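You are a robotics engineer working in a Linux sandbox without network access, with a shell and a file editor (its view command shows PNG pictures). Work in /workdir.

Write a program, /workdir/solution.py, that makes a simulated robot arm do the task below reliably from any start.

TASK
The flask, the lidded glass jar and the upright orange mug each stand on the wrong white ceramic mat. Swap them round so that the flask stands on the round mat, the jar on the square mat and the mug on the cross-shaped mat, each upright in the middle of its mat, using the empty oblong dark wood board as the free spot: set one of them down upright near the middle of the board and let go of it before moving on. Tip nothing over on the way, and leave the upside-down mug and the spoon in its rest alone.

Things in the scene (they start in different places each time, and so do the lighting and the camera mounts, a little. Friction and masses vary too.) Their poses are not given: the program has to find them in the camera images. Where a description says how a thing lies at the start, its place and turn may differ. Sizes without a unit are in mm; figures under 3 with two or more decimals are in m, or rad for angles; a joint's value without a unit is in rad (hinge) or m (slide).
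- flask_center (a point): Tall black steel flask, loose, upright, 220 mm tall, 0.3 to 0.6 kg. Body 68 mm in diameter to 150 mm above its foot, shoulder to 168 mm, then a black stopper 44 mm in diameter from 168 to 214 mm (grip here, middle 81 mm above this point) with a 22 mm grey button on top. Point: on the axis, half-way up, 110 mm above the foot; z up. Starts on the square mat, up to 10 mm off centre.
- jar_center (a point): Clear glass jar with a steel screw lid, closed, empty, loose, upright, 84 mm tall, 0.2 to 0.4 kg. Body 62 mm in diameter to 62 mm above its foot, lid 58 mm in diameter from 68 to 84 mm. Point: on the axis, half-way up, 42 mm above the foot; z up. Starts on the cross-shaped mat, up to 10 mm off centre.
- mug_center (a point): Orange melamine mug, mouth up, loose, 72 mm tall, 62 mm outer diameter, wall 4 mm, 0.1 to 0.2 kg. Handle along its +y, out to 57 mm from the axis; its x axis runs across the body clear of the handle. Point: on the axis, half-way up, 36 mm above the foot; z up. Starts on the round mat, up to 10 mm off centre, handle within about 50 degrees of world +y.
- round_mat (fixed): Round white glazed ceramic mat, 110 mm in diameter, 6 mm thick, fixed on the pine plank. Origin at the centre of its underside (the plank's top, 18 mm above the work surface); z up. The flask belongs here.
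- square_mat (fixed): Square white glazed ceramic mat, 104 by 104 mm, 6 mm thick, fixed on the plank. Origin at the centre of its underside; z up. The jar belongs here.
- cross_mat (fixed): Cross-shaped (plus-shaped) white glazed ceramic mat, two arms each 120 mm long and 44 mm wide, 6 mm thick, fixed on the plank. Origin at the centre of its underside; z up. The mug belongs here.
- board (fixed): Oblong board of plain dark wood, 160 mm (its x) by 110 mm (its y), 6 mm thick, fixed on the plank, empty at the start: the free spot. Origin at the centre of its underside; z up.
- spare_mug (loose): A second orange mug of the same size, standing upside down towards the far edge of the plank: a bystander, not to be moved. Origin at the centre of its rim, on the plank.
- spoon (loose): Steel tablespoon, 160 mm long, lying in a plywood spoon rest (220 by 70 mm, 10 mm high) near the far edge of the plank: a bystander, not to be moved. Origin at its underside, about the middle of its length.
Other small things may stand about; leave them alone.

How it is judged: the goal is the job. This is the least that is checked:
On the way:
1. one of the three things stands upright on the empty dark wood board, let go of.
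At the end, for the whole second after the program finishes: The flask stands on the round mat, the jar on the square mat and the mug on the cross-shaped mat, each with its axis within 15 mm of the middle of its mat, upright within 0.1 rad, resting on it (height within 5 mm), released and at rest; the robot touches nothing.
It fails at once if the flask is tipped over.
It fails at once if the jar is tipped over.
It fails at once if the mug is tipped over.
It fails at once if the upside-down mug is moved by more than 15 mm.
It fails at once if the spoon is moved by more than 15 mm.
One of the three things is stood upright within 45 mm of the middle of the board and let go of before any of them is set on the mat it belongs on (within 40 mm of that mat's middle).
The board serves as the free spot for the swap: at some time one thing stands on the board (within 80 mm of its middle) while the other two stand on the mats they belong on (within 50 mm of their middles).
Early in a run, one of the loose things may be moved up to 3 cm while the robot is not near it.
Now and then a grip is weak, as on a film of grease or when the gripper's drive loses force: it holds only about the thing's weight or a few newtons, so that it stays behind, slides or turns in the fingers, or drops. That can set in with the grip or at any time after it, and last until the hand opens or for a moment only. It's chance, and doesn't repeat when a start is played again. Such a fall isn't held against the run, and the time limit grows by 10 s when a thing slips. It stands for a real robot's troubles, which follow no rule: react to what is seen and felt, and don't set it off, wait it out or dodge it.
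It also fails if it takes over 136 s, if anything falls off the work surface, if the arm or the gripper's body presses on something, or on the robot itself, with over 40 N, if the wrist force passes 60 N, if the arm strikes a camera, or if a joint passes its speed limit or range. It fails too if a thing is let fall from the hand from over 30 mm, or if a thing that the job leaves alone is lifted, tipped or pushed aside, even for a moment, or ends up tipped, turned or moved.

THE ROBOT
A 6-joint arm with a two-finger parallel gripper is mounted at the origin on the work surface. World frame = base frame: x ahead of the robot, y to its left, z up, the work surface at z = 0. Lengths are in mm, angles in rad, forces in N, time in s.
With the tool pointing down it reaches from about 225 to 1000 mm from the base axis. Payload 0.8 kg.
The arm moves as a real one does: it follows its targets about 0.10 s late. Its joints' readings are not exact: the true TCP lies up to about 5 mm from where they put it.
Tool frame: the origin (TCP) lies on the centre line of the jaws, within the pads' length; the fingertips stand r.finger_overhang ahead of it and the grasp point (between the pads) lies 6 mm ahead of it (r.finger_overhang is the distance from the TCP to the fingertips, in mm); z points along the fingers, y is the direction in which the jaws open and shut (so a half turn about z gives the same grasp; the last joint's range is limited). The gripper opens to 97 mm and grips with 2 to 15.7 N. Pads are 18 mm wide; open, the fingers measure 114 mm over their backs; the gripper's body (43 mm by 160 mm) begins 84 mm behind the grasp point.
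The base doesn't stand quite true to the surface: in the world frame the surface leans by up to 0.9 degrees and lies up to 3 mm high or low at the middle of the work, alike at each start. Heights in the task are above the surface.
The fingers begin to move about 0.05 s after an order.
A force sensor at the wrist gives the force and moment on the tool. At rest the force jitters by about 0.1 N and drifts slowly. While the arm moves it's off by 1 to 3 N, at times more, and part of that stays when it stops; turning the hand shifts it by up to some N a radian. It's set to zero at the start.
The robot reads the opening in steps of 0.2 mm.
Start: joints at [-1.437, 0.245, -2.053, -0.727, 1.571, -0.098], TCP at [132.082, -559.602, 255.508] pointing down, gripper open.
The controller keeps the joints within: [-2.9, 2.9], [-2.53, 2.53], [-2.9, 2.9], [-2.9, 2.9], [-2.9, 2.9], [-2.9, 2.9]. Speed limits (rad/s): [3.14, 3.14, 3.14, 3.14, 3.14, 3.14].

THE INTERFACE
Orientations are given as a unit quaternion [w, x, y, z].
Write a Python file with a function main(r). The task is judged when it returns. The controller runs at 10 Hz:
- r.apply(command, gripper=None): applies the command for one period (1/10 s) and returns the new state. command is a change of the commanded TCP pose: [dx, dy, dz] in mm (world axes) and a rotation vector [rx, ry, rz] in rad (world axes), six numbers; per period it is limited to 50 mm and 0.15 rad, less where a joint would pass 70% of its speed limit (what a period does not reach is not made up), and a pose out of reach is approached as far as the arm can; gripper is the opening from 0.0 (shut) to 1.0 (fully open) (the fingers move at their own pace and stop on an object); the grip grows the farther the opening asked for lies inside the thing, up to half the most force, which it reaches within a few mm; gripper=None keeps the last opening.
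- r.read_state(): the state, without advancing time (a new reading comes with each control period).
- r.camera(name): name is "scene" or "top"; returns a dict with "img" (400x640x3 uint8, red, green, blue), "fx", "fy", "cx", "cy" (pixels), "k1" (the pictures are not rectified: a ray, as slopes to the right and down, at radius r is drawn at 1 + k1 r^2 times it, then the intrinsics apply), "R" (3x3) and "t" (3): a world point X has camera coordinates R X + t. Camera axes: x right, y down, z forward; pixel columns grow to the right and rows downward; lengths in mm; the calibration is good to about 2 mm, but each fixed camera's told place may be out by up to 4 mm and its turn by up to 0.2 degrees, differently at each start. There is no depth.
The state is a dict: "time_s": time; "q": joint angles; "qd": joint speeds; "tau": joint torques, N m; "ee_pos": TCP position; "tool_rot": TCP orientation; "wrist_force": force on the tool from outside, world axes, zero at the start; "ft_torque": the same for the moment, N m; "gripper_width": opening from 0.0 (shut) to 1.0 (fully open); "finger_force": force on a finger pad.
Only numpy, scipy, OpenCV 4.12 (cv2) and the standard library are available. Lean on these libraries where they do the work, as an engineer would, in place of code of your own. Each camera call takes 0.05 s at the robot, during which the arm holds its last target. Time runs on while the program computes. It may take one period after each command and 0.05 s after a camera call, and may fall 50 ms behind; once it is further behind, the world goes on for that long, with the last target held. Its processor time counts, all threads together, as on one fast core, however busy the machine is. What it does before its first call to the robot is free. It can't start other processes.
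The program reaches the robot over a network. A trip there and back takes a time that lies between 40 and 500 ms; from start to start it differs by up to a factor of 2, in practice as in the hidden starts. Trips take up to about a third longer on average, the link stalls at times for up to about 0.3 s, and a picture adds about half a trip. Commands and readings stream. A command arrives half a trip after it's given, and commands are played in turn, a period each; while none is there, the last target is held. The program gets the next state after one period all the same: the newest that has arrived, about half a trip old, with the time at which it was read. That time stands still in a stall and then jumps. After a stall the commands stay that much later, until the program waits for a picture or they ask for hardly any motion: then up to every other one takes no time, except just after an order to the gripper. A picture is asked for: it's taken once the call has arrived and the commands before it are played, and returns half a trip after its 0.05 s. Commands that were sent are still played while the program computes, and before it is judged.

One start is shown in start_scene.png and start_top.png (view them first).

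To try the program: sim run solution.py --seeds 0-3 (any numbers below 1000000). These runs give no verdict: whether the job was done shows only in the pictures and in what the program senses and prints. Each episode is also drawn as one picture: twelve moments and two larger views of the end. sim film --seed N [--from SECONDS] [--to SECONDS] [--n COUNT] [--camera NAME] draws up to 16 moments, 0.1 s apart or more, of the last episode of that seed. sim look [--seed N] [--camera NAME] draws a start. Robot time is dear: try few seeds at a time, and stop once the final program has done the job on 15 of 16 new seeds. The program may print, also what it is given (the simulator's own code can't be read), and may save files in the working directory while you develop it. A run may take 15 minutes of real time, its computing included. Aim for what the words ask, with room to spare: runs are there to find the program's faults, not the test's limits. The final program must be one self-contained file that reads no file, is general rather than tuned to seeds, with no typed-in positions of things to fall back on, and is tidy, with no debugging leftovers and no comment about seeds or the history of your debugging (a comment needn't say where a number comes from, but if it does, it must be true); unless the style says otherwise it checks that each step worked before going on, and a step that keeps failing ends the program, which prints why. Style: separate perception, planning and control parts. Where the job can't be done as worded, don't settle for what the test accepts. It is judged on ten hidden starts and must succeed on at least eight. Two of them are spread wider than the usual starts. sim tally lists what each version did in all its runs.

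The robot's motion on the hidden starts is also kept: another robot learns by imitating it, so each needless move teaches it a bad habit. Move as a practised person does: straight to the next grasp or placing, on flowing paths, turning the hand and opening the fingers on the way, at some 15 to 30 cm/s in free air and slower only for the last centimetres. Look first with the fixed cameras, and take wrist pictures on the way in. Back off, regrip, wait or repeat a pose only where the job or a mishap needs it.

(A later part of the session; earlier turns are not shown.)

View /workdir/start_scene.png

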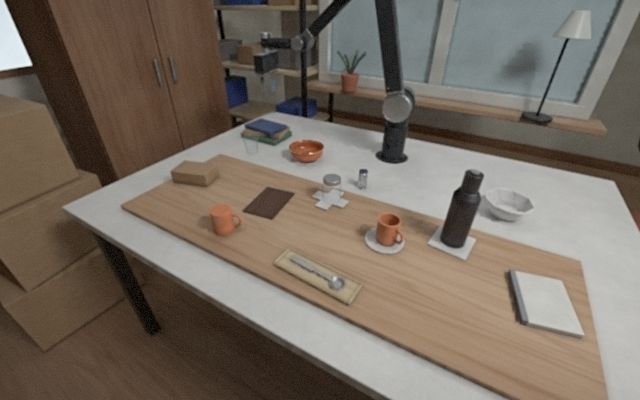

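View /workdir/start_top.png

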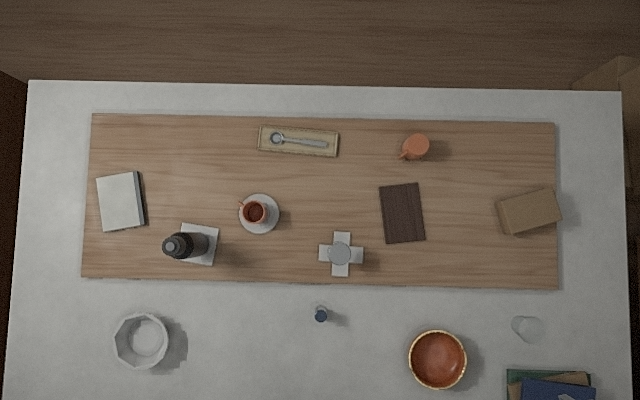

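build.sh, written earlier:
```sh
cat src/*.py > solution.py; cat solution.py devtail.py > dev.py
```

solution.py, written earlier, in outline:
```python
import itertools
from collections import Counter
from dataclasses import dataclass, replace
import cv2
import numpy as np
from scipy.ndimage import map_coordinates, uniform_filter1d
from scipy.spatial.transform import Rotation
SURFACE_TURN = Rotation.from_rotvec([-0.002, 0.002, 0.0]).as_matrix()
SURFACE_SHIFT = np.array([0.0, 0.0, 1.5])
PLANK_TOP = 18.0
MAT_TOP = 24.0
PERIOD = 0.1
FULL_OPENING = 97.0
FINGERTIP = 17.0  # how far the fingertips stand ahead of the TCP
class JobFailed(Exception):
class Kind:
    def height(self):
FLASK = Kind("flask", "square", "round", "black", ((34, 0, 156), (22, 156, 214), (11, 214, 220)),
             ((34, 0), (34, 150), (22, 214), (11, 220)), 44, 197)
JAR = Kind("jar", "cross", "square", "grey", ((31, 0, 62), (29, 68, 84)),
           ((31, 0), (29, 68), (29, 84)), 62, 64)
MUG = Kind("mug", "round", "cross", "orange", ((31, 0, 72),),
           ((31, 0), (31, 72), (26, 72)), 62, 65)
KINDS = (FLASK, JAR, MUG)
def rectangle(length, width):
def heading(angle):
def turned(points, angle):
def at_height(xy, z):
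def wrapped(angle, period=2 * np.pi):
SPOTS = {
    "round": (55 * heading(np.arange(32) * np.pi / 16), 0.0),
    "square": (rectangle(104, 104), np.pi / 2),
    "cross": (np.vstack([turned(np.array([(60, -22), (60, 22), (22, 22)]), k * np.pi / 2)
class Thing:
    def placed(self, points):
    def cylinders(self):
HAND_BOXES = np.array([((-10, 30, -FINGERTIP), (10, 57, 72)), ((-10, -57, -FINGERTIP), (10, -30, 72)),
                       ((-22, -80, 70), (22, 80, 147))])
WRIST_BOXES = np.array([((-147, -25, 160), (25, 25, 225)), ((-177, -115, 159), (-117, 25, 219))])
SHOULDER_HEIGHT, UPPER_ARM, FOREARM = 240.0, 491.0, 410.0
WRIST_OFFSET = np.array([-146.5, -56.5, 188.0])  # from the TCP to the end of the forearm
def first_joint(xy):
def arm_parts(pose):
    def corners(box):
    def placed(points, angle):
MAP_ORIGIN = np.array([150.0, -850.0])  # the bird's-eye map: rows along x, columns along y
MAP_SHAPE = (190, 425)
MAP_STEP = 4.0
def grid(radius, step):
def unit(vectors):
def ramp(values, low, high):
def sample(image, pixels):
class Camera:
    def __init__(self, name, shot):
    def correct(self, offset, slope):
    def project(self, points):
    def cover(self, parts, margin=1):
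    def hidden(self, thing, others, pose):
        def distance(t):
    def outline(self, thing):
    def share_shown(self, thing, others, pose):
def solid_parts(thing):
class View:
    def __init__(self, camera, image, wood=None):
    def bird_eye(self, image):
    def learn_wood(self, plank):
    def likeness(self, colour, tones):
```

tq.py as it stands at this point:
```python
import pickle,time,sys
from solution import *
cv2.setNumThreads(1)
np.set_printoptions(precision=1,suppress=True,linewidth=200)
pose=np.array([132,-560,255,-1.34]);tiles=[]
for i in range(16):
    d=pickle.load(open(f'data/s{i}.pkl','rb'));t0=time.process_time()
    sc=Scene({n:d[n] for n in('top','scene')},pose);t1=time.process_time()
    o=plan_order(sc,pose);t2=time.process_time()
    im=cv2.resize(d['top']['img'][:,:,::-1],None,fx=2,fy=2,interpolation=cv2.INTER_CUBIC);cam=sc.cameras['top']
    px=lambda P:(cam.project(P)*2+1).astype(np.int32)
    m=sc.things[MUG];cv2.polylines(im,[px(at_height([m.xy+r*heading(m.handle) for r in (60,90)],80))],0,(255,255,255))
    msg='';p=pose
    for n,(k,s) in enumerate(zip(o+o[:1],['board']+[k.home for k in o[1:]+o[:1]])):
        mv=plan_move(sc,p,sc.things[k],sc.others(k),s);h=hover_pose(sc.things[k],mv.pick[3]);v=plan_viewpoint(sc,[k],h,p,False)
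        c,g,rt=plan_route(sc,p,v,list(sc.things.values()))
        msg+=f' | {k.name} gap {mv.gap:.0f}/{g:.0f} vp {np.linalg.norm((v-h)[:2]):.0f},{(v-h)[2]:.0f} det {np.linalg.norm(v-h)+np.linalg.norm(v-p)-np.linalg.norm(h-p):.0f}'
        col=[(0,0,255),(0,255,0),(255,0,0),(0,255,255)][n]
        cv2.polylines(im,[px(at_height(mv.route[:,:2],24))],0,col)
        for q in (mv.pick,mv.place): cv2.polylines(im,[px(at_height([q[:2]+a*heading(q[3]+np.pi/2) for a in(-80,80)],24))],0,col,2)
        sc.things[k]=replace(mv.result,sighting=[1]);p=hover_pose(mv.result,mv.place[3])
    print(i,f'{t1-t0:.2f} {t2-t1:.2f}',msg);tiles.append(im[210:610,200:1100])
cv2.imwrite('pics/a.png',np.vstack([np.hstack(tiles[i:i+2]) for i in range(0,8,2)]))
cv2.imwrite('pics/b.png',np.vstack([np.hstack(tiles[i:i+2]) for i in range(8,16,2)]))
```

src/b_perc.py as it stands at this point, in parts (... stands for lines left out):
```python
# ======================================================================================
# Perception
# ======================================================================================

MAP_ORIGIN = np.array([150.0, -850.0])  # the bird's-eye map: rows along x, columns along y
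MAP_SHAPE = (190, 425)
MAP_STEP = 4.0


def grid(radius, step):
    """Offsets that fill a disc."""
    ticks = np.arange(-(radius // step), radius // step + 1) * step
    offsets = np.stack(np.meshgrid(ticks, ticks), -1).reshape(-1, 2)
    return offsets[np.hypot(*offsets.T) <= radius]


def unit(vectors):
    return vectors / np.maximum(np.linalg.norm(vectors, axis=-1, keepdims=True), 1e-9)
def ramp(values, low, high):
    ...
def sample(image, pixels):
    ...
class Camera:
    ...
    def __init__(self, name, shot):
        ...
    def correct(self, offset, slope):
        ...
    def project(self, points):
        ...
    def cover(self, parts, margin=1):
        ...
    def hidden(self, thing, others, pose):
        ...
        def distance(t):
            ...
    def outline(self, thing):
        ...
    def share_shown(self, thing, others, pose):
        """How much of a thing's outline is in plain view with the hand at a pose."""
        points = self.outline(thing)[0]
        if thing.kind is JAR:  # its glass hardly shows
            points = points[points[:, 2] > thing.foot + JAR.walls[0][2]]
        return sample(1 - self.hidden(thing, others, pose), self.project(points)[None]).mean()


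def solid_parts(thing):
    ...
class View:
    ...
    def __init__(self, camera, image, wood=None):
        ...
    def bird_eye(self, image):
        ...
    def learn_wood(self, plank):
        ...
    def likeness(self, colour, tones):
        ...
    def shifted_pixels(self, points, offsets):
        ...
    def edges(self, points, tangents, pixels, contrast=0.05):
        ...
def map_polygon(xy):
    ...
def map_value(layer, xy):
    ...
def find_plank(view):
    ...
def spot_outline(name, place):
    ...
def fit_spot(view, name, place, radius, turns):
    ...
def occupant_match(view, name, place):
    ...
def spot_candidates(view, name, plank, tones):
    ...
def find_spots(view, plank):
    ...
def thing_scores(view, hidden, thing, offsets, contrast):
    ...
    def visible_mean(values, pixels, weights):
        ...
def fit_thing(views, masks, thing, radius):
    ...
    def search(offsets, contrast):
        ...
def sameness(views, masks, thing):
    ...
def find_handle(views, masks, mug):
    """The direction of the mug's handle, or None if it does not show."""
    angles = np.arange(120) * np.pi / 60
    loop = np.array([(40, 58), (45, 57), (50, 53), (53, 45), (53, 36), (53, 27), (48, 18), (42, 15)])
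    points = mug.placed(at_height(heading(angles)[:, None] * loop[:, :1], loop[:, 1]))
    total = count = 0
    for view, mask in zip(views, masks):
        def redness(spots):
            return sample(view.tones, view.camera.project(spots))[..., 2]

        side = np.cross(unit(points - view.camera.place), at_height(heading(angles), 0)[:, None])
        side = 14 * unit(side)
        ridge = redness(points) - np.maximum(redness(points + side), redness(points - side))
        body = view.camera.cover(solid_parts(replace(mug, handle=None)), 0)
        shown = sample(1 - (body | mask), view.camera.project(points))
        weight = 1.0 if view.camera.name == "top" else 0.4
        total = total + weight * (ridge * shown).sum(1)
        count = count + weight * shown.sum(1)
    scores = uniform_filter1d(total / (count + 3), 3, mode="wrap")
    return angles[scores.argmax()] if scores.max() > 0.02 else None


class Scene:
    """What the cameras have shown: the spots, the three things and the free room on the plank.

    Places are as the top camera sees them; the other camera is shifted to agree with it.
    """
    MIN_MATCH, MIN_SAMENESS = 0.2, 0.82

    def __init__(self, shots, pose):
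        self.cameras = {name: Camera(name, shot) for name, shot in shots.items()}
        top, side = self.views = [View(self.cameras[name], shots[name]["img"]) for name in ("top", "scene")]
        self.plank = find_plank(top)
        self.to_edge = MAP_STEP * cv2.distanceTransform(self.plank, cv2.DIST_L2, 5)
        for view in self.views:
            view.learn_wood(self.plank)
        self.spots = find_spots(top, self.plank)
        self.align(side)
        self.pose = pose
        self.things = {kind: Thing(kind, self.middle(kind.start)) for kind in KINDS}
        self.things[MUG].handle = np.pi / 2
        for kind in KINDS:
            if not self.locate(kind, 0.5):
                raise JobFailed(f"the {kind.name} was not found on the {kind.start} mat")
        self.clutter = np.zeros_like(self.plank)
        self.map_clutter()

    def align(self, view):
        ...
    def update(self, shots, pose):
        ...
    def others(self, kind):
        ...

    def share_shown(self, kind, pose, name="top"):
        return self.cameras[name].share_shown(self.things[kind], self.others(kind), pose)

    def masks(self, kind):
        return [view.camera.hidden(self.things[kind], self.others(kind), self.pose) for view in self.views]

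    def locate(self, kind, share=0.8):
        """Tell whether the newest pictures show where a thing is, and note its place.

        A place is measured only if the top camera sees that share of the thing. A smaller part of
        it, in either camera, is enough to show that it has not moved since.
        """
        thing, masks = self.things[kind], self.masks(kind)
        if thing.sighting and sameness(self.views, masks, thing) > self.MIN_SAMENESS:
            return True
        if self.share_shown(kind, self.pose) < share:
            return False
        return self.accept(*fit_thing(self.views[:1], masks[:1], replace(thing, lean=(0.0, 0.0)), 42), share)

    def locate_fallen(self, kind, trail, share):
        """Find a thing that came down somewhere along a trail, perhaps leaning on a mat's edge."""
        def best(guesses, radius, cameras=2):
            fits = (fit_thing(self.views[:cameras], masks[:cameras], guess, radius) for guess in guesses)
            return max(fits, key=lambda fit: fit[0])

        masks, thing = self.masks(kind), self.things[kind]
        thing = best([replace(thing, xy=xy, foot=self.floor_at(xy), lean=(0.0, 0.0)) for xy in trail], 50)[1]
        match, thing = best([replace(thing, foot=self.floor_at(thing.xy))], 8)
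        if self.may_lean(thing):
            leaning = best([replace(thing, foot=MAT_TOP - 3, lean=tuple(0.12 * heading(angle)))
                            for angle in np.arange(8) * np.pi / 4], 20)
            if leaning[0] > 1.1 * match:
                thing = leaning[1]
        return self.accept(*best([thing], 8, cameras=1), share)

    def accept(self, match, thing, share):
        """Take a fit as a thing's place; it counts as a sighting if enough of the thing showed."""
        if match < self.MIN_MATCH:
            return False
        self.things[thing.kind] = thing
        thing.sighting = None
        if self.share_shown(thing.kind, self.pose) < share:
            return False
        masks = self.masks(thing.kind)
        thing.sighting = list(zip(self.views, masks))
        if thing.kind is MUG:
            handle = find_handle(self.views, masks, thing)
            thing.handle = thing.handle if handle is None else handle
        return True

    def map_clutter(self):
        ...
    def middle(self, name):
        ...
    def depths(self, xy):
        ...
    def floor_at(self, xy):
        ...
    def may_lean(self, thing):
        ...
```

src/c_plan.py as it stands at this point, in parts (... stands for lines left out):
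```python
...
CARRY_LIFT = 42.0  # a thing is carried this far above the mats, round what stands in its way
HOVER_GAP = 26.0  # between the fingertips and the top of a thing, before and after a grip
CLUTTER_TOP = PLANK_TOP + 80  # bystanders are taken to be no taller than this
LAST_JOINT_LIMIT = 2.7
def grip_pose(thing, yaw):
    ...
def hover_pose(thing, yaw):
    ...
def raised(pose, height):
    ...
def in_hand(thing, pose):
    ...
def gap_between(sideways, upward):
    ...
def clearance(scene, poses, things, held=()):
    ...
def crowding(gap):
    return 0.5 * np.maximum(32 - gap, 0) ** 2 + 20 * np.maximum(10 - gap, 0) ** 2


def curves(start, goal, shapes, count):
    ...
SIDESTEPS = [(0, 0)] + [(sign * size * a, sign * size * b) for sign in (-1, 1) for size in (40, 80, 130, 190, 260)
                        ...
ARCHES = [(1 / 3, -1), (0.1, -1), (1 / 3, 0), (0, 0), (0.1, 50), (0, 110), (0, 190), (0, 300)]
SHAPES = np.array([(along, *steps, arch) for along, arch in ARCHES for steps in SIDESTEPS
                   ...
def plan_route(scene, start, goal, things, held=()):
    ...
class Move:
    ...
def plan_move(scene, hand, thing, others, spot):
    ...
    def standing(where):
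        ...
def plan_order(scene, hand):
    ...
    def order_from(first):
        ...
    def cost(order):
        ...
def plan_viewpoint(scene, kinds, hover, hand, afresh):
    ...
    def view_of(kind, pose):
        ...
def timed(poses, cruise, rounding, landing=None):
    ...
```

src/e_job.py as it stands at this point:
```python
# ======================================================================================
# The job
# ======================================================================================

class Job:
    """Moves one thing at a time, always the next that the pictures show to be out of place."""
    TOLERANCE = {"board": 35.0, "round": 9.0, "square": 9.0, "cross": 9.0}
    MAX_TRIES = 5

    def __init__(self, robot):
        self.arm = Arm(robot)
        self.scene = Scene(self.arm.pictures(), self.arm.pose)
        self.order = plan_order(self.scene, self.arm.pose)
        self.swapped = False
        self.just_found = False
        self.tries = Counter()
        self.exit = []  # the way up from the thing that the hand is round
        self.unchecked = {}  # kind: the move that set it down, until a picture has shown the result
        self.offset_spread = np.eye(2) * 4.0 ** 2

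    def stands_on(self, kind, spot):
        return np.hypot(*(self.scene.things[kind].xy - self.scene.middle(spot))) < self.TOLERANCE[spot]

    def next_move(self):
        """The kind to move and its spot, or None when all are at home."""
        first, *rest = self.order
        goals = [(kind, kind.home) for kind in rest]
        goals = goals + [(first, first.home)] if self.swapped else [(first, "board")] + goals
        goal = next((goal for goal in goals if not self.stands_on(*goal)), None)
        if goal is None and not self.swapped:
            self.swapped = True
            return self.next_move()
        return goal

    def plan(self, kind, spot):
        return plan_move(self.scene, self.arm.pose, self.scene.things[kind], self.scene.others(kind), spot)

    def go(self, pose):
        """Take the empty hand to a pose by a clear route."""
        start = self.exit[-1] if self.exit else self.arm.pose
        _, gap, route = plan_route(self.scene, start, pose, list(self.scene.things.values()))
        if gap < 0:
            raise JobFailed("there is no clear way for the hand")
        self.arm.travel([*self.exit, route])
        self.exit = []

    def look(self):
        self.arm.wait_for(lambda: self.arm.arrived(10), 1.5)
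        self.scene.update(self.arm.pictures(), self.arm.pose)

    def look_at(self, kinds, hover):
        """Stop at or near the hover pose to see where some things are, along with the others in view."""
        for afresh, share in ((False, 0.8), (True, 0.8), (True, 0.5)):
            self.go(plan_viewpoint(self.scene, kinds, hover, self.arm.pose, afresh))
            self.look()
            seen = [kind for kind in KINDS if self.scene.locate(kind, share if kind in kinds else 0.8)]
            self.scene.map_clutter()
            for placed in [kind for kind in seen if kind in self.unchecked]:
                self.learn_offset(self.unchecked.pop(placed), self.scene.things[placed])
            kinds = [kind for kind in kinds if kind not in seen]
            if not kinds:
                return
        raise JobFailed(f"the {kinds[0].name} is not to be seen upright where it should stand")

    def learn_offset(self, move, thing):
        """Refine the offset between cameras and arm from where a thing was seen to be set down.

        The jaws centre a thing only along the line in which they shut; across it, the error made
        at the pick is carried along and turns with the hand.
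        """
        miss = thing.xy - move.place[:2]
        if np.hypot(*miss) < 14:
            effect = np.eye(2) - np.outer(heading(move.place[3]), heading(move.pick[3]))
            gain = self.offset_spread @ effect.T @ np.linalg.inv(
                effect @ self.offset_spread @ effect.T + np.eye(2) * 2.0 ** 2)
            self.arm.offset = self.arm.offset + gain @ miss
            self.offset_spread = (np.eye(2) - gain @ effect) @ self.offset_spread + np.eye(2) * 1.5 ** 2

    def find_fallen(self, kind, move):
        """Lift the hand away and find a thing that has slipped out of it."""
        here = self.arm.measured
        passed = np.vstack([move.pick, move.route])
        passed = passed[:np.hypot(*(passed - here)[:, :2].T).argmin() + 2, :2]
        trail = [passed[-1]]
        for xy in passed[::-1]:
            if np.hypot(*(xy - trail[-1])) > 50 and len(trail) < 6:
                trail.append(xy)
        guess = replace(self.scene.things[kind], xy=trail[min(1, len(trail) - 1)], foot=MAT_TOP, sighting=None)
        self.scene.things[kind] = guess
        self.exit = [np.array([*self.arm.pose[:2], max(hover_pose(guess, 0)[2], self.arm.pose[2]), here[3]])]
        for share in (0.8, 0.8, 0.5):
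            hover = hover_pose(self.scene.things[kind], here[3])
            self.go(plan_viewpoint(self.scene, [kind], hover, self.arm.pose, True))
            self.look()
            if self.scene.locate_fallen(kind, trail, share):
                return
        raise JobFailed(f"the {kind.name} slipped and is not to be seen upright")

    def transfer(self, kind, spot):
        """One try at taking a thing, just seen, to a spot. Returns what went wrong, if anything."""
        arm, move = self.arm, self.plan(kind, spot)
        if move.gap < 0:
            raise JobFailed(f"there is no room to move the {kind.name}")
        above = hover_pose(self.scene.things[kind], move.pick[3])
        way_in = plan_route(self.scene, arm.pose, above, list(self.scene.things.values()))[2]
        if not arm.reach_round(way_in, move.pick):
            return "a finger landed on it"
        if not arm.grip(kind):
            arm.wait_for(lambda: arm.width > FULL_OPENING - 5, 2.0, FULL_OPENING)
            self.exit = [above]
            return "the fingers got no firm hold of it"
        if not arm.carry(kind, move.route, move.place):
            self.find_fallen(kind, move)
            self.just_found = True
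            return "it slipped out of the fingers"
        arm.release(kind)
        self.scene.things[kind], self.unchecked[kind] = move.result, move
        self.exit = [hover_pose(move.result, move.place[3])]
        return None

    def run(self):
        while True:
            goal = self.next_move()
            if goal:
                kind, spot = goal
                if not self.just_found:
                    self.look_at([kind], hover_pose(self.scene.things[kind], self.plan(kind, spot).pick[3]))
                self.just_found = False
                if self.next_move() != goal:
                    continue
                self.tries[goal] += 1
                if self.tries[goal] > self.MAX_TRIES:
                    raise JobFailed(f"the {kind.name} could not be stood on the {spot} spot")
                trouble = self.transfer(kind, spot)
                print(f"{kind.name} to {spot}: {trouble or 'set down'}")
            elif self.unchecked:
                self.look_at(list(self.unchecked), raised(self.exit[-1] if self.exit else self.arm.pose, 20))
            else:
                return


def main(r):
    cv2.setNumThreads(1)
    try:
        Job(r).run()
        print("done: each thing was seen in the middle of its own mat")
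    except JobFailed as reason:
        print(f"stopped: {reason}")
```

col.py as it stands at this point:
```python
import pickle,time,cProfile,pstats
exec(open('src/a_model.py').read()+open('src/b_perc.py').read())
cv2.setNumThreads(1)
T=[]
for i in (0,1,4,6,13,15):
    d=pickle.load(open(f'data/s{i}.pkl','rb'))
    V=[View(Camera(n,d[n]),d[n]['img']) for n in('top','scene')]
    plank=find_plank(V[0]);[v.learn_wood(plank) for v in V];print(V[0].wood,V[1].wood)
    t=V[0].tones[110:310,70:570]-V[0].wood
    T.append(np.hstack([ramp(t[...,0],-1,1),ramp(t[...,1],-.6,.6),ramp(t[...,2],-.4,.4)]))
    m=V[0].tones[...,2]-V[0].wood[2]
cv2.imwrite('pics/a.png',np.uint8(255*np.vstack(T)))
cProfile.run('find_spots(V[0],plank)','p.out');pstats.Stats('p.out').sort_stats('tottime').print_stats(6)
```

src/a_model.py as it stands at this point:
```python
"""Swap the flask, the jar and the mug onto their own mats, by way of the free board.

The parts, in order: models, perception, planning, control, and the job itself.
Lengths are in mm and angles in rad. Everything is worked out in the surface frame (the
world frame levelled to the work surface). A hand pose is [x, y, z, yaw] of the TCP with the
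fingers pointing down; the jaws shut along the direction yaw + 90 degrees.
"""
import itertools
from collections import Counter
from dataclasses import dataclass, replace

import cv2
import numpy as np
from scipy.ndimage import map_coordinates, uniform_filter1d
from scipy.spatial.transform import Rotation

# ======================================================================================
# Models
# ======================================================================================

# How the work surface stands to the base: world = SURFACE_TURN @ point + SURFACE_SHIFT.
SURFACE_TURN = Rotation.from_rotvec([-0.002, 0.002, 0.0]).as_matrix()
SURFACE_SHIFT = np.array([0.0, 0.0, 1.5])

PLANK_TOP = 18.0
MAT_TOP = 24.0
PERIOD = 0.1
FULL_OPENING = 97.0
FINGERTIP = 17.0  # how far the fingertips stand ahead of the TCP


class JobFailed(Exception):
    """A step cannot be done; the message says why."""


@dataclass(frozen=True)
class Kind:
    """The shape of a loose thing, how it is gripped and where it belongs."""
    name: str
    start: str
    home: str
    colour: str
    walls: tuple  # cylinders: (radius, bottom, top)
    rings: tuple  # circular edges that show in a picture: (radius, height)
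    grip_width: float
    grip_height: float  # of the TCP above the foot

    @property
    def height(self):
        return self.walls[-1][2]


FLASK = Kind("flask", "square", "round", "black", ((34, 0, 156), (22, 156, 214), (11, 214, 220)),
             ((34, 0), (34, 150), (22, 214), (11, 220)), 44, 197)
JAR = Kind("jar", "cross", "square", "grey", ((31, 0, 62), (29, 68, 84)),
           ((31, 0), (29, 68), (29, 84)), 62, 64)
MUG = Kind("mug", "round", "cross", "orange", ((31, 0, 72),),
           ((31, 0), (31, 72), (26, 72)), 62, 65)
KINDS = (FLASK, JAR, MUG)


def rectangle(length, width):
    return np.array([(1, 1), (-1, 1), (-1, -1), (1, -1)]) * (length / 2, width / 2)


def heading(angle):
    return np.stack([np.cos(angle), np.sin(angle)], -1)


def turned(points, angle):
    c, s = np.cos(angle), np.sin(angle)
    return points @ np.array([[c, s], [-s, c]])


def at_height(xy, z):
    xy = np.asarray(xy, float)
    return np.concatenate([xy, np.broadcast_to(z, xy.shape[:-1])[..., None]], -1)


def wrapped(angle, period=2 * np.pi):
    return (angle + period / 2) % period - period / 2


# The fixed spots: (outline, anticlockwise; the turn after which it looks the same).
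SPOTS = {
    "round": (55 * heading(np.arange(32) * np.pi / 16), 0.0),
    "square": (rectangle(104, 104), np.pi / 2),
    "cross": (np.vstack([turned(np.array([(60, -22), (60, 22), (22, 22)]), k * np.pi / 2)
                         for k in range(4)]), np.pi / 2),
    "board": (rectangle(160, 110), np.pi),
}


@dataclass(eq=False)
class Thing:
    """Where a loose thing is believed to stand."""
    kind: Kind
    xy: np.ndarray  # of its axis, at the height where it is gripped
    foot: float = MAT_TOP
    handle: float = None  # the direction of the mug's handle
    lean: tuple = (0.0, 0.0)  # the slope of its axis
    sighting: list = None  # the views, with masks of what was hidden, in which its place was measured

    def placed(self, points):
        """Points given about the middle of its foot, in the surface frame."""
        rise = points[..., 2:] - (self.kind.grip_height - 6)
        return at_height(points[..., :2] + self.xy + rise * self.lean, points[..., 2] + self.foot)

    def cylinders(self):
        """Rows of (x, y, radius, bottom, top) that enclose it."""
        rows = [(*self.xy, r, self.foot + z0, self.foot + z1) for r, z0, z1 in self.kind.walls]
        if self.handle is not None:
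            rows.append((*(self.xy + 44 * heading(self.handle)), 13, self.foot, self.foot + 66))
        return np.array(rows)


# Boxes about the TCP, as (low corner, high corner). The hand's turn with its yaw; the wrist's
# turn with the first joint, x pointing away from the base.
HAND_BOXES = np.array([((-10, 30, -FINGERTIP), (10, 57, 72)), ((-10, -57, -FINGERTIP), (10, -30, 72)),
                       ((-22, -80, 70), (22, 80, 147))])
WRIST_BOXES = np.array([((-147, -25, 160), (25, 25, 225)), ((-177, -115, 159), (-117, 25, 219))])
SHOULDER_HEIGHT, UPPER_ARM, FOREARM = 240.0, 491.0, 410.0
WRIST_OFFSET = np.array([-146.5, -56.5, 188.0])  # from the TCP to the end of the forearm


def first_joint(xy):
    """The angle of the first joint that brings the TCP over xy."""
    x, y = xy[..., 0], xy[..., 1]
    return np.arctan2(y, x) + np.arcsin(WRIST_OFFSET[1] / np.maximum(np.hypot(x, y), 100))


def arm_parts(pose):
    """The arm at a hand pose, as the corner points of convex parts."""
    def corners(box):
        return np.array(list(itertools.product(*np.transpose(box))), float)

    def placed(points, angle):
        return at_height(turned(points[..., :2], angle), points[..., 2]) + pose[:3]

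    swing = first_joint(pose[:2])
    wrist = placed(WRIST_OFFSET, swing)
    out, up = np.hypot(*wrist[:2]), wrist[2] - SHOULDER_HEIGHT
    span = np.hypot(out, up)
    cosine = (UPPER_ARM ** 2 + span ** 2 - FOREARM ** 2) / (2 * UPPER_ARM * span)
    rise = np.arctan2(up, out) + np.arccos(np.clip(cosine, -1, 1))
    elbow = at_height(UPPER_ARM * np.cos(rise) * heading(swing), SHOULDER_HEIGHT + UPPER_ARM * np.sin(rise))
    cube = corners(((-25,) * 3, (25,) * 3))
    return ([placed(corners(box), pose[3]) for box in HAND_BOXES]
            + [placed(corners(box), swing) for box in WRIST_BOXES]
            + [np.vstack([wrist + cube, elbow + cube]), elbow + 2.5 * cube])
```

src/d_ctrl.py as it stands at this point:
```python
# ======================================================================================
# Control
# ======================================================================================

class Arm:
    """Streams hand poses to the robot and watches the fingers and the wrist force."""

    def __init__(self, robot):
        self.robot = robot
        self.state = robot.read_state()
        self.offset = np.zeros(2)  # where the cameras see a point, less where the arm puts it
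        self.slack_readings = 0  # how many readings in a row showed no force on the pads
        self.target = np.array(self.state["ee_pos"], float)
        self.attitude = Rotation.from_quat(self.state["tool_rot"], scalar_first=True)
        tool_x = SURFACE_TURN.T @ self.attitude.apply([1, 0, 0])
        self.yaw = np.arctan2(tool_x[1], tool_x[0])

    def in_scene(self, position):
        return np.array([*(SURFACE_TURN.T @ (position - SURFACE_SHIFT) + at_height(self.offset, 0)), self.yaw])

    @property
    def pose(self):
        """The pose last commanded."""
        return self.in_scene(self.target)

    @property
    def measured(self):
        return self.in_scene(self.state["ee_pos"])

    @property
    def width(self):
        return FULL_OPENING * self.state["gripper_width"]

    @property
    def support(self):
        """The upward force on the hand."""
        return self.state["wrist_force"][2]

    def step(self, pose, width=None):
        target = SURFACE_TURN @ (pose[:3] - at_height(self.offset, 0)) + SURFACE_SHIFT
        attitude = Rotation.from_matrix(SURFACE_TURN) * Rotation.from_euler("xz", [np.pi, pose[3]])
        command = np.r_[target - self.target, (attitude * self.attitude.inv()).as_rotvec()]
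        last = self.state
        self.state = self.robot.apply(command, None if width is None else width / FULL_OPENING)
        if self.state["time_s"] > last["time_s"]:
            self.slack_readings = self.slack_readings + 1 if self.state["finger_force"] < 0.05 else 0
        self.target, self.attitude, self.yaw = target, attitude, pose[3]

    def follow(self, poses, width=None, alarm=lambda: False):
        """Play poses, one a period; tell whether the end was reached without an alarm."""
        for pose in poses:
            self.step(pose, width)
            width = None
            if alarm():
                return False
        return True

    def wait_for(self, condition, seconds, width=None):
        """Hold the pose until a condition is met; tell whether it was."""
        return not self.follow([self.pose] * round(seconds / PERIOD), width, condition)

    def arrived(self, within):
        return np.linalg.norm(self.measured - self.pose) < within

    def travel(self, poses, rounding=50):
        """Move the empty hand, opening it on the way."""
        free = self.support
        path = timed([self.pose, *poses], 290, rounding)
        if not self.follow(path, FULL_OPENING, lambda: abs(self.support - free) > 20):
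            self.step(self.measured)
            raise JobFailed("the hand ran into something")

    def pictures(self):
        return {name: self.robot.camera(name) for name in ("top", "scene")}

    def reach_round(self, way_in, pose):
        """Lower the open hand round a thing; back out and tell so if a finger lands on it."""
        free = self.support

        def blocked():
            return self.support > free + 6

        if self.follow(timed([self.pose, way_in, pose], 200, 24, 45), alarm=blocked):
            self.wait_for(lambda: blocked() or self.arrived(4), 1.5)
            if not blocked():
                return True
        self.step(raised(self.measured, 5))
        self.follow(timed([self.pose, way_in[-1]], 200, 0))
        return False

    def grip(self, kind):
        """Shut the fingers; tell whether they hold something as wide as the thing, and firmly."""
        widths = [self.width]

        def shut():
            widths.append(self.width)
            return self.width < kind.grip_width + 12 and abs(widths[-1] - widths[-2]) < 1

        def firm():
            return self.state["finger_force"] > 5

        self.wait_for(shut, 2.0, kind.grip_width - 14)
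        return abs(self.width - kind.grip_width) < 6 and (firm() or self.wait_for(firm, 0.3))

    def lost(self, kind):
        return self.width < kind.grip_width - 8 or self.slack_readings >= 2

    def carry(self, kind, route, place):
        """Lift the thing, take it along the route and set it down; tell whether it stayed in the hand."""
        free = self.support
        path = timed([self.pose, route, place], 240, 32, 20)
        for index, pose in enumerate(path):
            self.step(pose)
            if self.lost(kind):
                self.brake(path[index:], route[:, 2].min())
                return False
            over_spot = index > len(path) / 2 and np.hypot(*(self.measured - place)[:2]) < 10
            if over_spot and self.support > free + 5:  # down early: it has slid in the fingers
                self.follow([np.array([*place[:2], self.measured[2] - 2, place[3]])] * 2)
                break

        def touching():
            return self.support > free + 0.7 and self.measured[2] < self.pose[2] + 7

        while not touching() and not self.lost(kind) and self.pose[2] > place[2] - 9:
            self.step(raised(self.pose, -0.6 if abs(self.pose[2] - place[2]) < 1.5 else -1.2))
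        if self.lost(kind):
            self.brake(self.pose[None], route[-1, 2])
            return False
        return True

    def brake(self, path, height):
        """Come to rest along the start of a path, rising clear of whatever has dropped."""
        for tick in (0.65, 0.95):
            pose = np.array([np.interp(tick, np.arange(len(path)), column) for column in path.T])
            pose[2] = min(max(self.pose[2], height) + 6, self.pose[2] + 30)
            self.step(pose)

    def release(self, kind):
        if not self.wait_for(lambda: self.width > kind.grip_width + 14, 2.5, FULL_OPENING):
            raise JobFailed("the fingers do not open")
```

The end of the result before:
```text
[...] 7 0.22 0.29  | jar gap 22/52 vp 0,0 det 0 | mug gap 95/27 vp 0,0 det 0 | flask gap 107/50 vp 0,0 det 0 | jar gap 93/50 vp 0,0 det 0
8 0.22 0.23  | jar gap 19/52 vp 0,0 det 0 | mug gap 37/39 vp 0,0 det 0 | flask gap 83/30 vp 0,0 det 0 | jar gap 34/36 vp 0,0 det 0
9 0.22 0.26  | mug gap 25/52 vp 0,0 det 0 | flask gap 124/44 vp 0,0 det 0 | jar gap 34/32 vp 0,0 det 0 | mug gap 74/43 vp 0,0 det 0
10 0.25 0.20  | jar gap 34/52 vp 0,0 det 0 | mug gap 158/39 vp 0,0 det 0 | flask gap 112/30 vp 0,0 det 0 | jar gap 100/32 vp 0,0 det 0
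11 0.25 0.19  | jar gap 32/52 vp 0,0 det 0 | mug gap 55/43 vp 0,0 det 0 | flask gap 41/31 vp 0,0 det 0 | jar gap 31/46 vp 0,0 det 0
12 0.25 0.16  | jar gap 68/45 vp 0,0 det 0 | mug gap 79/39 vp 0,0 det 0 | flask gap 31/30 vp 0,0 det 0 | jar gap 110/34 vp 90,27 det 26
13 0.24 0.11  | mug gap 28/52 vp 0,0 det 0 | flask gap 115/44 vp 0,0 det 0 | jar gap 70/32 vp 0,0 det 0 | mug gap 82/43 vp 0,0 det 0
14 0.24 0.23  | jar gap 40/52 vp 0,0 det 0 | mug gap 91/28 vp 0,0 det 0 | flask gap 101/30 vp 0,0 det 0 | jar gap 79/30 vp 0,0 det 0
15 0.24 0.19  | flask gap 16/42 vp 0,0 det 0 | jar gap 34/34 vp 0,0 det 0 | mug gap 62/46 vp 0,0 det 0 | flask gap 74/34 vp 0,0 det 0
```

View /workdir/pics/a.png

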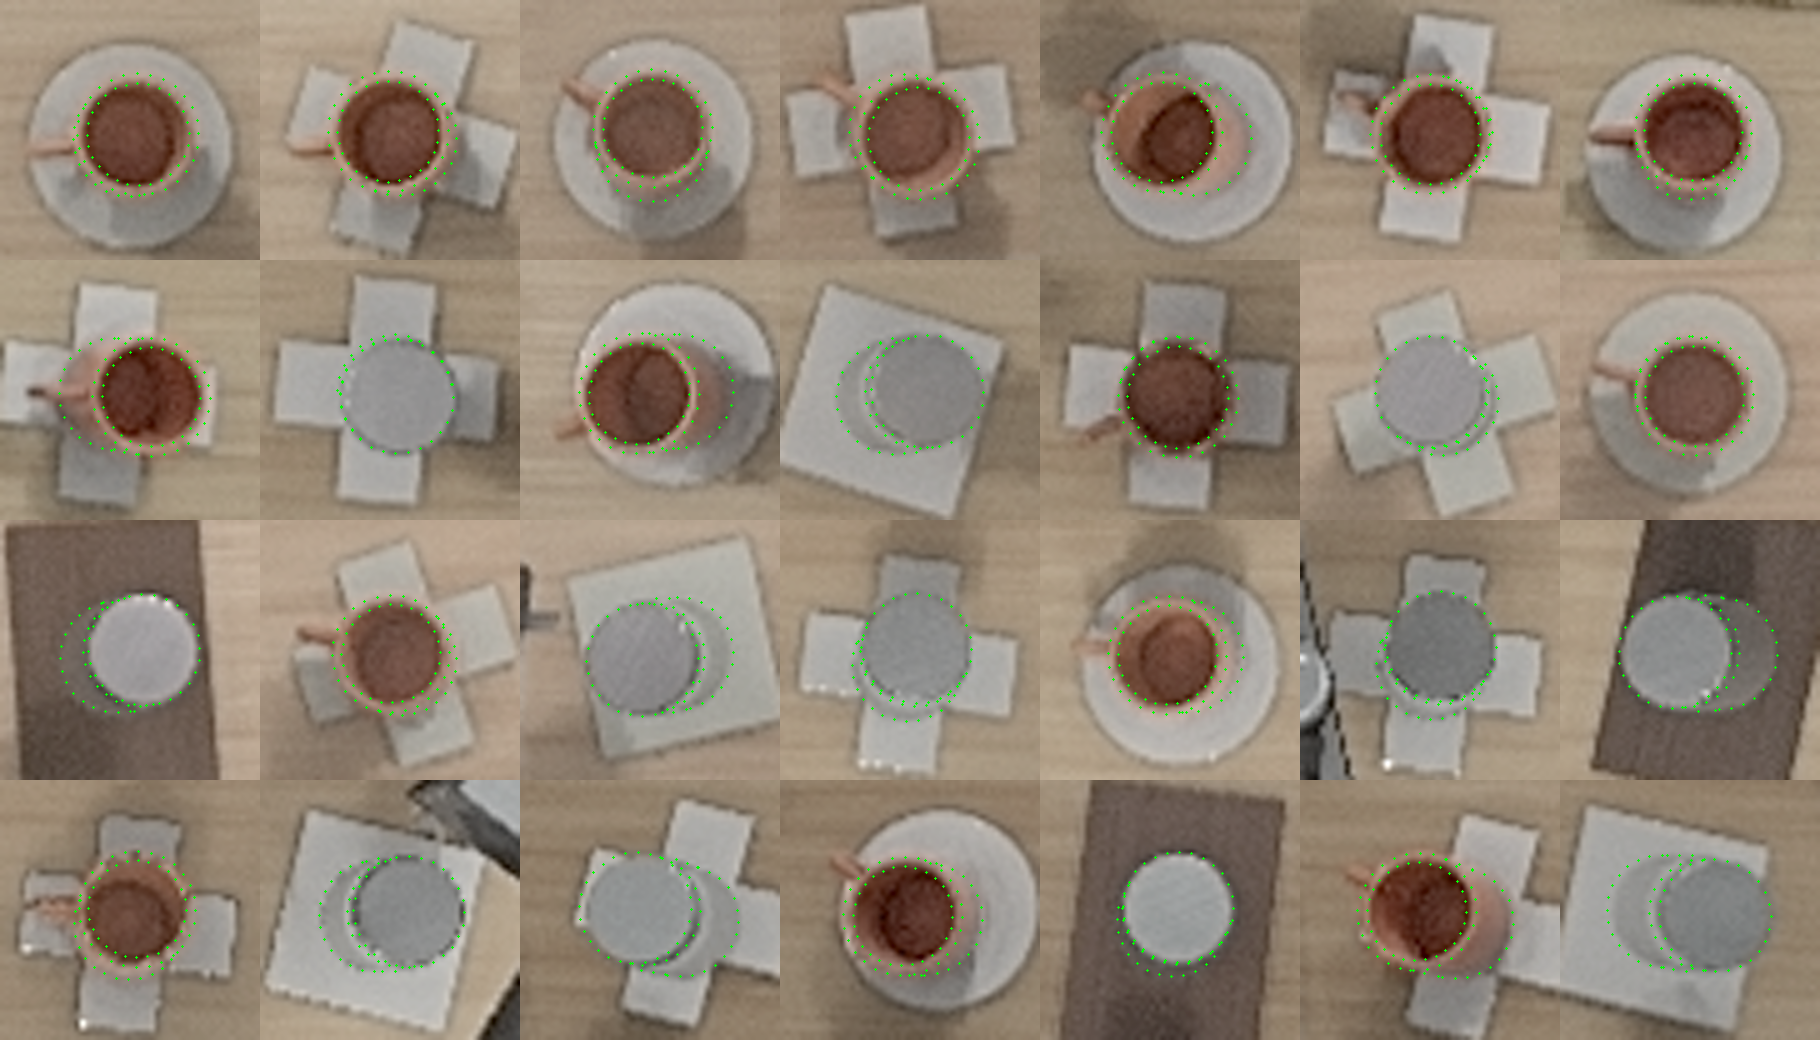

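```bash
cd /workdir; sed -i 's/points = points\[points\[:, 2\] > thing.foot + JAR.walls\[0\]\[2\]\]/points = points[points[:, 2] > thing.foot + JAR.height - 1]/' src/b_perc.py
sed -i 's/return 0.5 \* np.maximum(32 - gap, 0) \*\* 2 + 20 \* np.maximum(10 - gap, 0) \*\* 2/return 0.4 * np.maximum(34 - gap, 0) ** 2 + 5 * np.maximum(22 - gap, 0) ** 2 + 20 * np.maximum(8 - gap, 0) ** 2/' src/c_plan.py
sed -i 's/"round": 9.0, "square": 9.0, "cross": 9.0/"round": 10.0, "square": 10.0, "cross": 10.0/' src/e_job.py; sh build.sh
cat > syn.py <<'E'
import pickle
from solution import *
np.set_printoptions(precision=0,suppress=True,linewidth=200)
rng=np.random.default_rng(0);pose=np.array([132,-560,255,-1.34]);G=[];U=[];T=[];Q=[]
for i in range(16):
    d=pickle.load(open(f'data/s{i}.pkl','rb'));sc=Scene({n:d[n] for n in('top','scene')},pose)
    for rep in range(10):
        while True:
            P=rng.uniform((450,-430),(720,430),(4,2))
            if min(np.hypot(*(a-b)) for a,b in itertools.combinations(P,2))>125 and map_value(sc.to_clutter,P).min()>80:break
        sc.spots={n:np.r_[p,0] for n,p in zip(SPOTS,P)}
        sc.things={k:Thing(k,sc.middle(k.start)+rng.uniform(-7,7,2),handle=np.pi/2+rng.uniform(-1,1) if k is MUG else None) for k in KINDS}
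        o=plan_order(sc,pose);p=pose;g=[];u=[]
        for k,s in zip(o+o[:1],['board']+[k.home for k in o[1:]+o[:1]]):
            mv=plan_move(sc,p,sc.things[k],sc.others(k),s);h=hover_pose(sc.things[k],mv.pick[3]);th=list(sc.things.values())
            c,gg,rt=plan_route(sc,p,h,th)
            a=timed([p-(0,0,50*(p is not pose),0),rt],290,50);b=timed([mv.pick,mv.route,mv.place],240,32,20)
            g.append((mv.gap,clearance(sc,a[5:],th).min(),clearance(sc,b,sc.others(k),in_hand(sc.things[k],mv.pick)).min()));u.append(mv.route[:,2].max()-mv.pick[2])
            for x in (a,b): Q.append((np.abs(np.diff(first_joint(x[:,:2])-x[:,3])).max()*10,np.abs(first_joint(x[:,:2])-x[:,3]).max(),np.abs(np.diff(x[:,3])).max()))
            sc.things[k]=mv.result;p=hover_pose(mv.result,mv.place[3])
        G.append(np.min(g,0));U.append(max(u))
        if G[-1].min()<12: print(i,P.ravel(),[k.name for k in o],np.array(g).ravel())
print(np.percentile(G,[0,2,10,50],axis=0),np.percentile(U,[50,80,90,95,100]),np.max(Q,0).round(2).tolist())
E
python3 syn.py; python3 tq.py
```

```text
6 [ 653.  -94.  684.  259.  504. -421.  717.  422.] ['jar', 'mug', 'flask'] [ 9. 52.  9. 85. 33. 85. 61. 51. 61. 64. 50. 64.]
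15 [610. 378. 488. 187. 643.  33. 517. -68.] ['jar', 'mug', 'flask'] [36. 52. 36.  8. 34. 16. 86. 46. 86. 48. 32. 48.]
[[ 8. 26.  9.]
 [18. 26. 18.]
 [20. 28. 20.]
 [29. 33. 29.]] [ 42.  42.  42.  42. 124.] [1.51, 2.69, 0.1]
0 0.28 0.17  | flask gap 94/40 vp 0,0 det 0 | jar gap 22/38 vp 0,0 det 0 | mug gap 36/37 vp 0,0 det 0 | flask gap 76/41 vp 0,0 det 0
1 0.26 0.33  | mug gap 33/52 vp 0,0 det 0 | flask gap 30/37 vp 0,0 det 0 | jar gap 61/30 vp 0,25 det 10 | mug gap 26/40 vp 0,0 det 0
2 0.25 0.09  | mug gap 82/52 vp 0,0 det 0 | flask gap 96/30 vp 0,0 det 0 | jar gap 67/50 vp 0,25 det 19 | mug gap 36/39 vp 0,0 det 0
3 0.25 0.17  | flask gap 57/45 vp 0,0 det 0 | jar gap 71/34 vp 0,25 det 20 | mug gap 35/52 vp 0,25 det 25 | flask gap 104/30 vp 0,0 det 0
4 0.25 0.22  | mug gap 182/52 vp 0,0 det 0 | flask gap 39/49 vp 0,0 det 0 | jar gap 78/32 vp 0,0 det 0 | mug gap 44/45 vp 0,0 det 0
5 0.25 0.18  | jar gap 32/52 vp 0,0 det 0 | mug gap 21/42 vp 0,0 det 0 | flask gap 41/37 vp 0,0 det 0 | jar gap 89/46 vp 0,25 det 11
6 0.24 0.16  | mug gap 55/52 vp 0,0 det 0 | flask gap 112/44 vp 0,0 det 0 | jar gap 39/49 vp 0,0 det 0 | mug gap 53/43 vp 0,0 det 0
7 0.26 0.39  | jar gap 22/52 vp 0,0 det 0 | mug gap 95/27 vp 0,0 det 0 | flask gap 107/50 vp 0,0 det 0 | jar gap 93/50 vp 0,0 det 0
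8 0.29 0.31  | jar gap 19/52 vp 0,0 det 0 | mug gap 37/39 vp 0,0 det 0 | flask gap 83/30 vp 0,0 det 0 | jar gap 34/36 vp 0,0 det 0
9 0.33 0.33  | mug gap 25/52 vp 0,0 det 0 | flask gap 124/44 vp 0,0 det 0 | jar gap 34/32 vp 0,0 det 0 | mug gap 74/43 vp 0,0 det 0
10 0.28 0.22  | jar gap 34/52 vp 0,0 det 0 | mug gap 158/39 vp 0,0 det 0 | flask gap 112/30 vp 0,0 det 0 | jar gap 100/32 vp 0,0 det 0
11 0.28 0.24  | jar gap 32/65 vp 0,25 det 21 | mug gap 55/43 vp 0,0 det 0 | flask gap 41/31 vp 0,0 det 0 | jar gap 31/46 vp 0,0 det 0
12 0.30 0.23  | jar gap 68/45 vp 0,25 det 22 | mug gap 79/39 vp 0,0 det 0 | flask gap 31/30 vp 0,0 det 0 | jar gap 110/34 vp 90,27 det 26
13 0.30 0.20  | mug gap 28/52 vp 0,0 det 0 | flask gap 115/44 vp 0,0 det 0 | jar gap 70/32 vp 0,0 det 0 | mug gap 82/43 vp 0,0 det 0
14 0.30 0.26  | jar gap 40/52 vp 0,0 det 0 | mug gap 91/28 vp 0,0 det 0 | flask gap 101/33 vp 0,0 det 0 | jar gap 79/30 vp 0,0 det 0
15 0.25 0.19  | mug gap 48/52 vp 0,0 det 0 | flask gap 46/32 vp 0,0 det 0 | jar gap 36/41 vp 0,25 det 12 | mug gap 105/32 vp 0,0 det 0
```

```bash
cd /workdir; python3 - <<'E'
s=open('src/b_perc.py').read()
s=s.replace("    MIN_MATCH, MIN_SAMENESS = 0.2, 0.82\n","    MIN_SAMENESS = 0.82\n")
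s=s.replace("MAP_STEP = 4.0\n",'''MAP_STEP = 4.0

# What a sighting must show: the share of the thing in the top camera's view, and its match.
Demand = namedtuple("Demand", "share match")
STRICT, LENIENT = Demand(0.8, 0.28), Demand(0.5, 0.18)
''',1)
s=s.replace("self.locate(kind, 0.5)","self.locate(kind, LENIENT)").replace("def locate(self, kind, share=0.8)","def locate(self, kind, demand)")
s=s.replace("sees that share of the thing","sees most of the thing").replace("self.pose) < share:","self.pose) < demand.share:").replace("42), share)","42), demand)").replace("trail, share)","trail, demand)").replace("cameras=1), share)","cameras=1), demand)").replace("match, thing, share):","match, thing, demand):").replace("match < self.MIN_MATCH","match < demand.match")
s=s.replace('''        return self.accept(*best([thing], 8, cameras=1), demand)''','''        self.things[kind] = thing
        return self.accept(*best([thing], 8, cameras=1), demand)''')
open('src/b_perc.py','w').write(s)
s=open('src/a_model.py').read().replace("import Counter","import Counter, namedtuple");open('src/a_model.py','w').write(s)
s=open('src/d_ctrl.py').read()
s=s.replace('''        self.wait_for(shut, 2.0, kind.grip_width - 14)
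        return abs(self.width - kind.grip_width) < 6 and (firm() or self.wait_for(firm, 0.3))
''','''        for _ in range(2):
            self.wait_for(shut, 2.0, kind.grip_width - 14)
            met = abs(self.width - kind.grip_width) < 6
            if met and (firm() or self.wait_for(firm, 0.4)):
                return True
            self.release(kind)
            if not met:
                break
        return False
''').replace("hold something as wide as the thing, and firmly.","hold the thing. A grip that feels weak is made anew, once.").replace('"""Shut the fingers; tell whether they hold','"""Shut the fingers and tell whether they hold')
open('src/d_ctrl.py','w').write(s)
s=open('src/e_job.py').read()
s=s.replace("for afresh, share in ((False, 0.8), (True, 0.8), (True, 0.5)):","for afresh, demand in ((False, STRICT), (True, STRICT), (True, LENIENT)):").replace("share if kind in kinds else 0.8","demand if kind in kinds else STRICT")
s=s.replace("for share in (0.8, 0.8, 0.5):","for demand in (STRICT, STRICT, LENIENT):").replace("trail, share)","trail, demand)")
s=s.replace("            arm.wait_for(lambda: arm.width > FULL_OPENING - 5, 2.0, FULL_OPENING)\n","")
s=s.replace("self.just_found = True","self.just_found = kind").replace("        self.just_found = False\n        self.tries","        self.just_found = None  # the kind that was last looked for after a slip\n        self.tries").replace("self.just_found = False","self.just_found = None").replace("if not self.just_found:","if self.just_found is not kind:")
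s=s.replace('''        return np.hypot(*(self.scene.things[kind].xy - self.scene.middle(spot))) < self.TOLERANCE[spot]''','''        thing = self.scene.things[kind]
        return np.hypot(*(thing.xy - self.scene.middle(spot))) < self.TOLERANCE[spot] and not any(thing.lean)''')
s=s.replace('''        above = hover_pose(self.scene.things[kind], move.pick[3])
''','''        above = hover_pose(self.scene.things[kind], move.pick[3])
        self.scene.things[kind].sighting = None
''')
open('src/e_job.py','w').write(s)
E
sh build.sh; cat > inj.py <<'E'
_oc=Arm.carry;_done=set()
def _carry(self,kind,route,place):
    if kind.name in _done: return _oc(self,kind,route,place)
    _done.add(kind.name);n=len(timed([self.pose,route,place],240,32,20));k=[0];at=int(n*np.random.default_rng().uniform(.3,.62));st=self.step
    def step(p,w=None):
        k[0]+=1
        if k[0]==at: w=kind.grip_width+3;print('   inject',kind.name,p.round())
        if k[0]==at+2: w=kind.grip_width-14
        st(p,w)
    self.step=step
    lost=self.lost;self.lost=lambda kk: k[0]>at+2 and lost(kk)
    try: return _oc(self,kind,route,place)
    finally: del self.step,self.lost
Arm.carry=_carry
E
cat dev.py inj.py > devinj.py; sim run devinj.py --seeds 30-32
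```

```text
seed 30: ran (24.38 s, 1.29 s of it while the program computed)
  peaks (forces smoothed over 0.04 s; joint_speed as a share of its limit): {'wrist_N': 6.26, 'joint_speed': 0.17}
  printed:
       inject flask [ 546. -125.  263.   -1.]
       t=3.6-7.8 gap 67 yaw -1.34>-1.34 top 42 dz 84.0 off [0. 0.] flask to board: it slipped out of the fingers
       t=7.8-10.4 gap 78 yaw -1.34>-1.34 top 48 dz -5.2 off [0. 0.] flask to board: the fingers got no firm hold of it
       t=11.7 flask off [-2.5  4.5] match 0.30 ok=True lean=[0. 0.] foot 18.0
       t=11.7 jar MOVED [0.5 0.5] match 0.34 ok=True lean=[0. 0.] foot 24.0
       t=11.7-14.2 gap 18 yaw -1.34>-1.34 top 48 dz -5.1 off [0. 0.] flask to board: the fingers got no firm hold of it
       t=15.5 flask off [ 2.5 -6.5] match 0.29 ok=True lean=[0. 0.] foot 18.0
       t=15.5-17.8 gap 16 yaw -1.34>-1.34 top 48 dz -5.8 off [0. 0.] flask to board: the fingers got no firm hold of it
       t=19.2-21.7 gap 19 yaw -1.34>-1.34 top 48 dz -5.6 off [0. 0.] flask to board: the fingers got no firm hold of it
       t=23.0 flask off [-0.5 -6. ] match 0.29 ok=True lean=[0. 0.] foot 18.0
    stopped: the flask could not be stood on the board spot
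       final {'flask': [11.5, -364.5], 'jar': [112.0, 115.5], 'mug': [-152.0, 388.5]}
       log 15 looks 7
seed 31: ran (22.14 s, 1.25 s of it while the program computed)
  peaks (forces smoothed over 0.04 s; joint_speed as a share of its limit): {'wrist_N': 2.82, 'joint_speed': 0.25}
  printed:
       inject jar [643. -40. 130.  -0.]
       t=3.4-8.6 gap 35 yaw -0.29>-0.29 top 42 dz 90.9 off [0. 0.] jar to board: it slipped out of the fingers
       t=8.6-13.9 gap 34 yaw -0.29>-0.29 top 48 dz 1.3 off [0. 0.] jar to board: set down
       inject mug [ 682. -126.  131.   -1.]
       t=16.4-20.8 gap 32 yaw -1.34>-1.34 top 42 dz 66.6 off [1.1 3.6] mug to cross: it slipped out of the fingers
    stopped: there is no room to move the mug
       final {'flask': [-174.5, -347.5], 'jar': [30.0, 503.5], 'mug': [141.2, 242.3]}
       log 16 looks 5
seed 32: ran (47.83 s, 1.38 s of it while the program computed)
  peaks (forces smoothed over 0.04 s; joint_speed as a share of its limit): {'wrist_N': 14.78, 'joint_speed': 0.43}
  printed:
       inject mug [514. -88. 131.  -2.]
       t=4.4-8.9 gap 42 yaw -1.69>-1.69 top 42 dz 65.6 off [0. 0.] mug to board: it slipped out of the fingers
       t=8.9-13.6 gap 34 yaw -1.69>-1.69 top 48 dz -4.4 off [0. 0.] mug to board: set down
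       inject flask [653. -81. 263.  -2.]
       t=15.7-19.3 gap 99 yaw -1.69>-1.69 top 42 dz 92.7 off [ 1.2 -0.1] flask to round: it slipped out of the fingers
       t=19.3-24.8 gap 107 yaw -1.69>-1.69 top 42 dz -6.0 off [ 1.2 -0.1] flask to round: set down
       inject jar [555.   8. 130.  -2.]
       t=27.1-32.4 gap 35 yaw -2.21>-2.21 top 42 dz 90.0 off [ 0.9 -0.1] jar to square: it slipped out of the fingers
       t=32.4-36.8 gap 43 yaw -2.21>-2.21 top 48 dz -2.0 off [ 0.9 -0.1] jar to square: set down
       t=38.7 jar off [-4.5  6.5] match 0.36 ok=True lean=[0. 0.] foot 24.0
       t=38.7-45.0 gap 42 yaw -1.69>-1.69 top 42 dz -4.6 off [-0.8  6.3] mug to cross: set down
    done: each thing was seen in the middle of its own mat
       final {'flask': [-0.5, 0.5], 'jar': [-4.5, 6.5], 'mug': [0.0, 3.5]}
       log 17 looks 9
seed 30 drawn, picture: /workdir/pics/film_35_30.png
seed 31 drawn, picture: /workdir/pics/film_35_31.png
seed 32 drawn, picture: /workdir/pics/film_35_32.png
3 run
```

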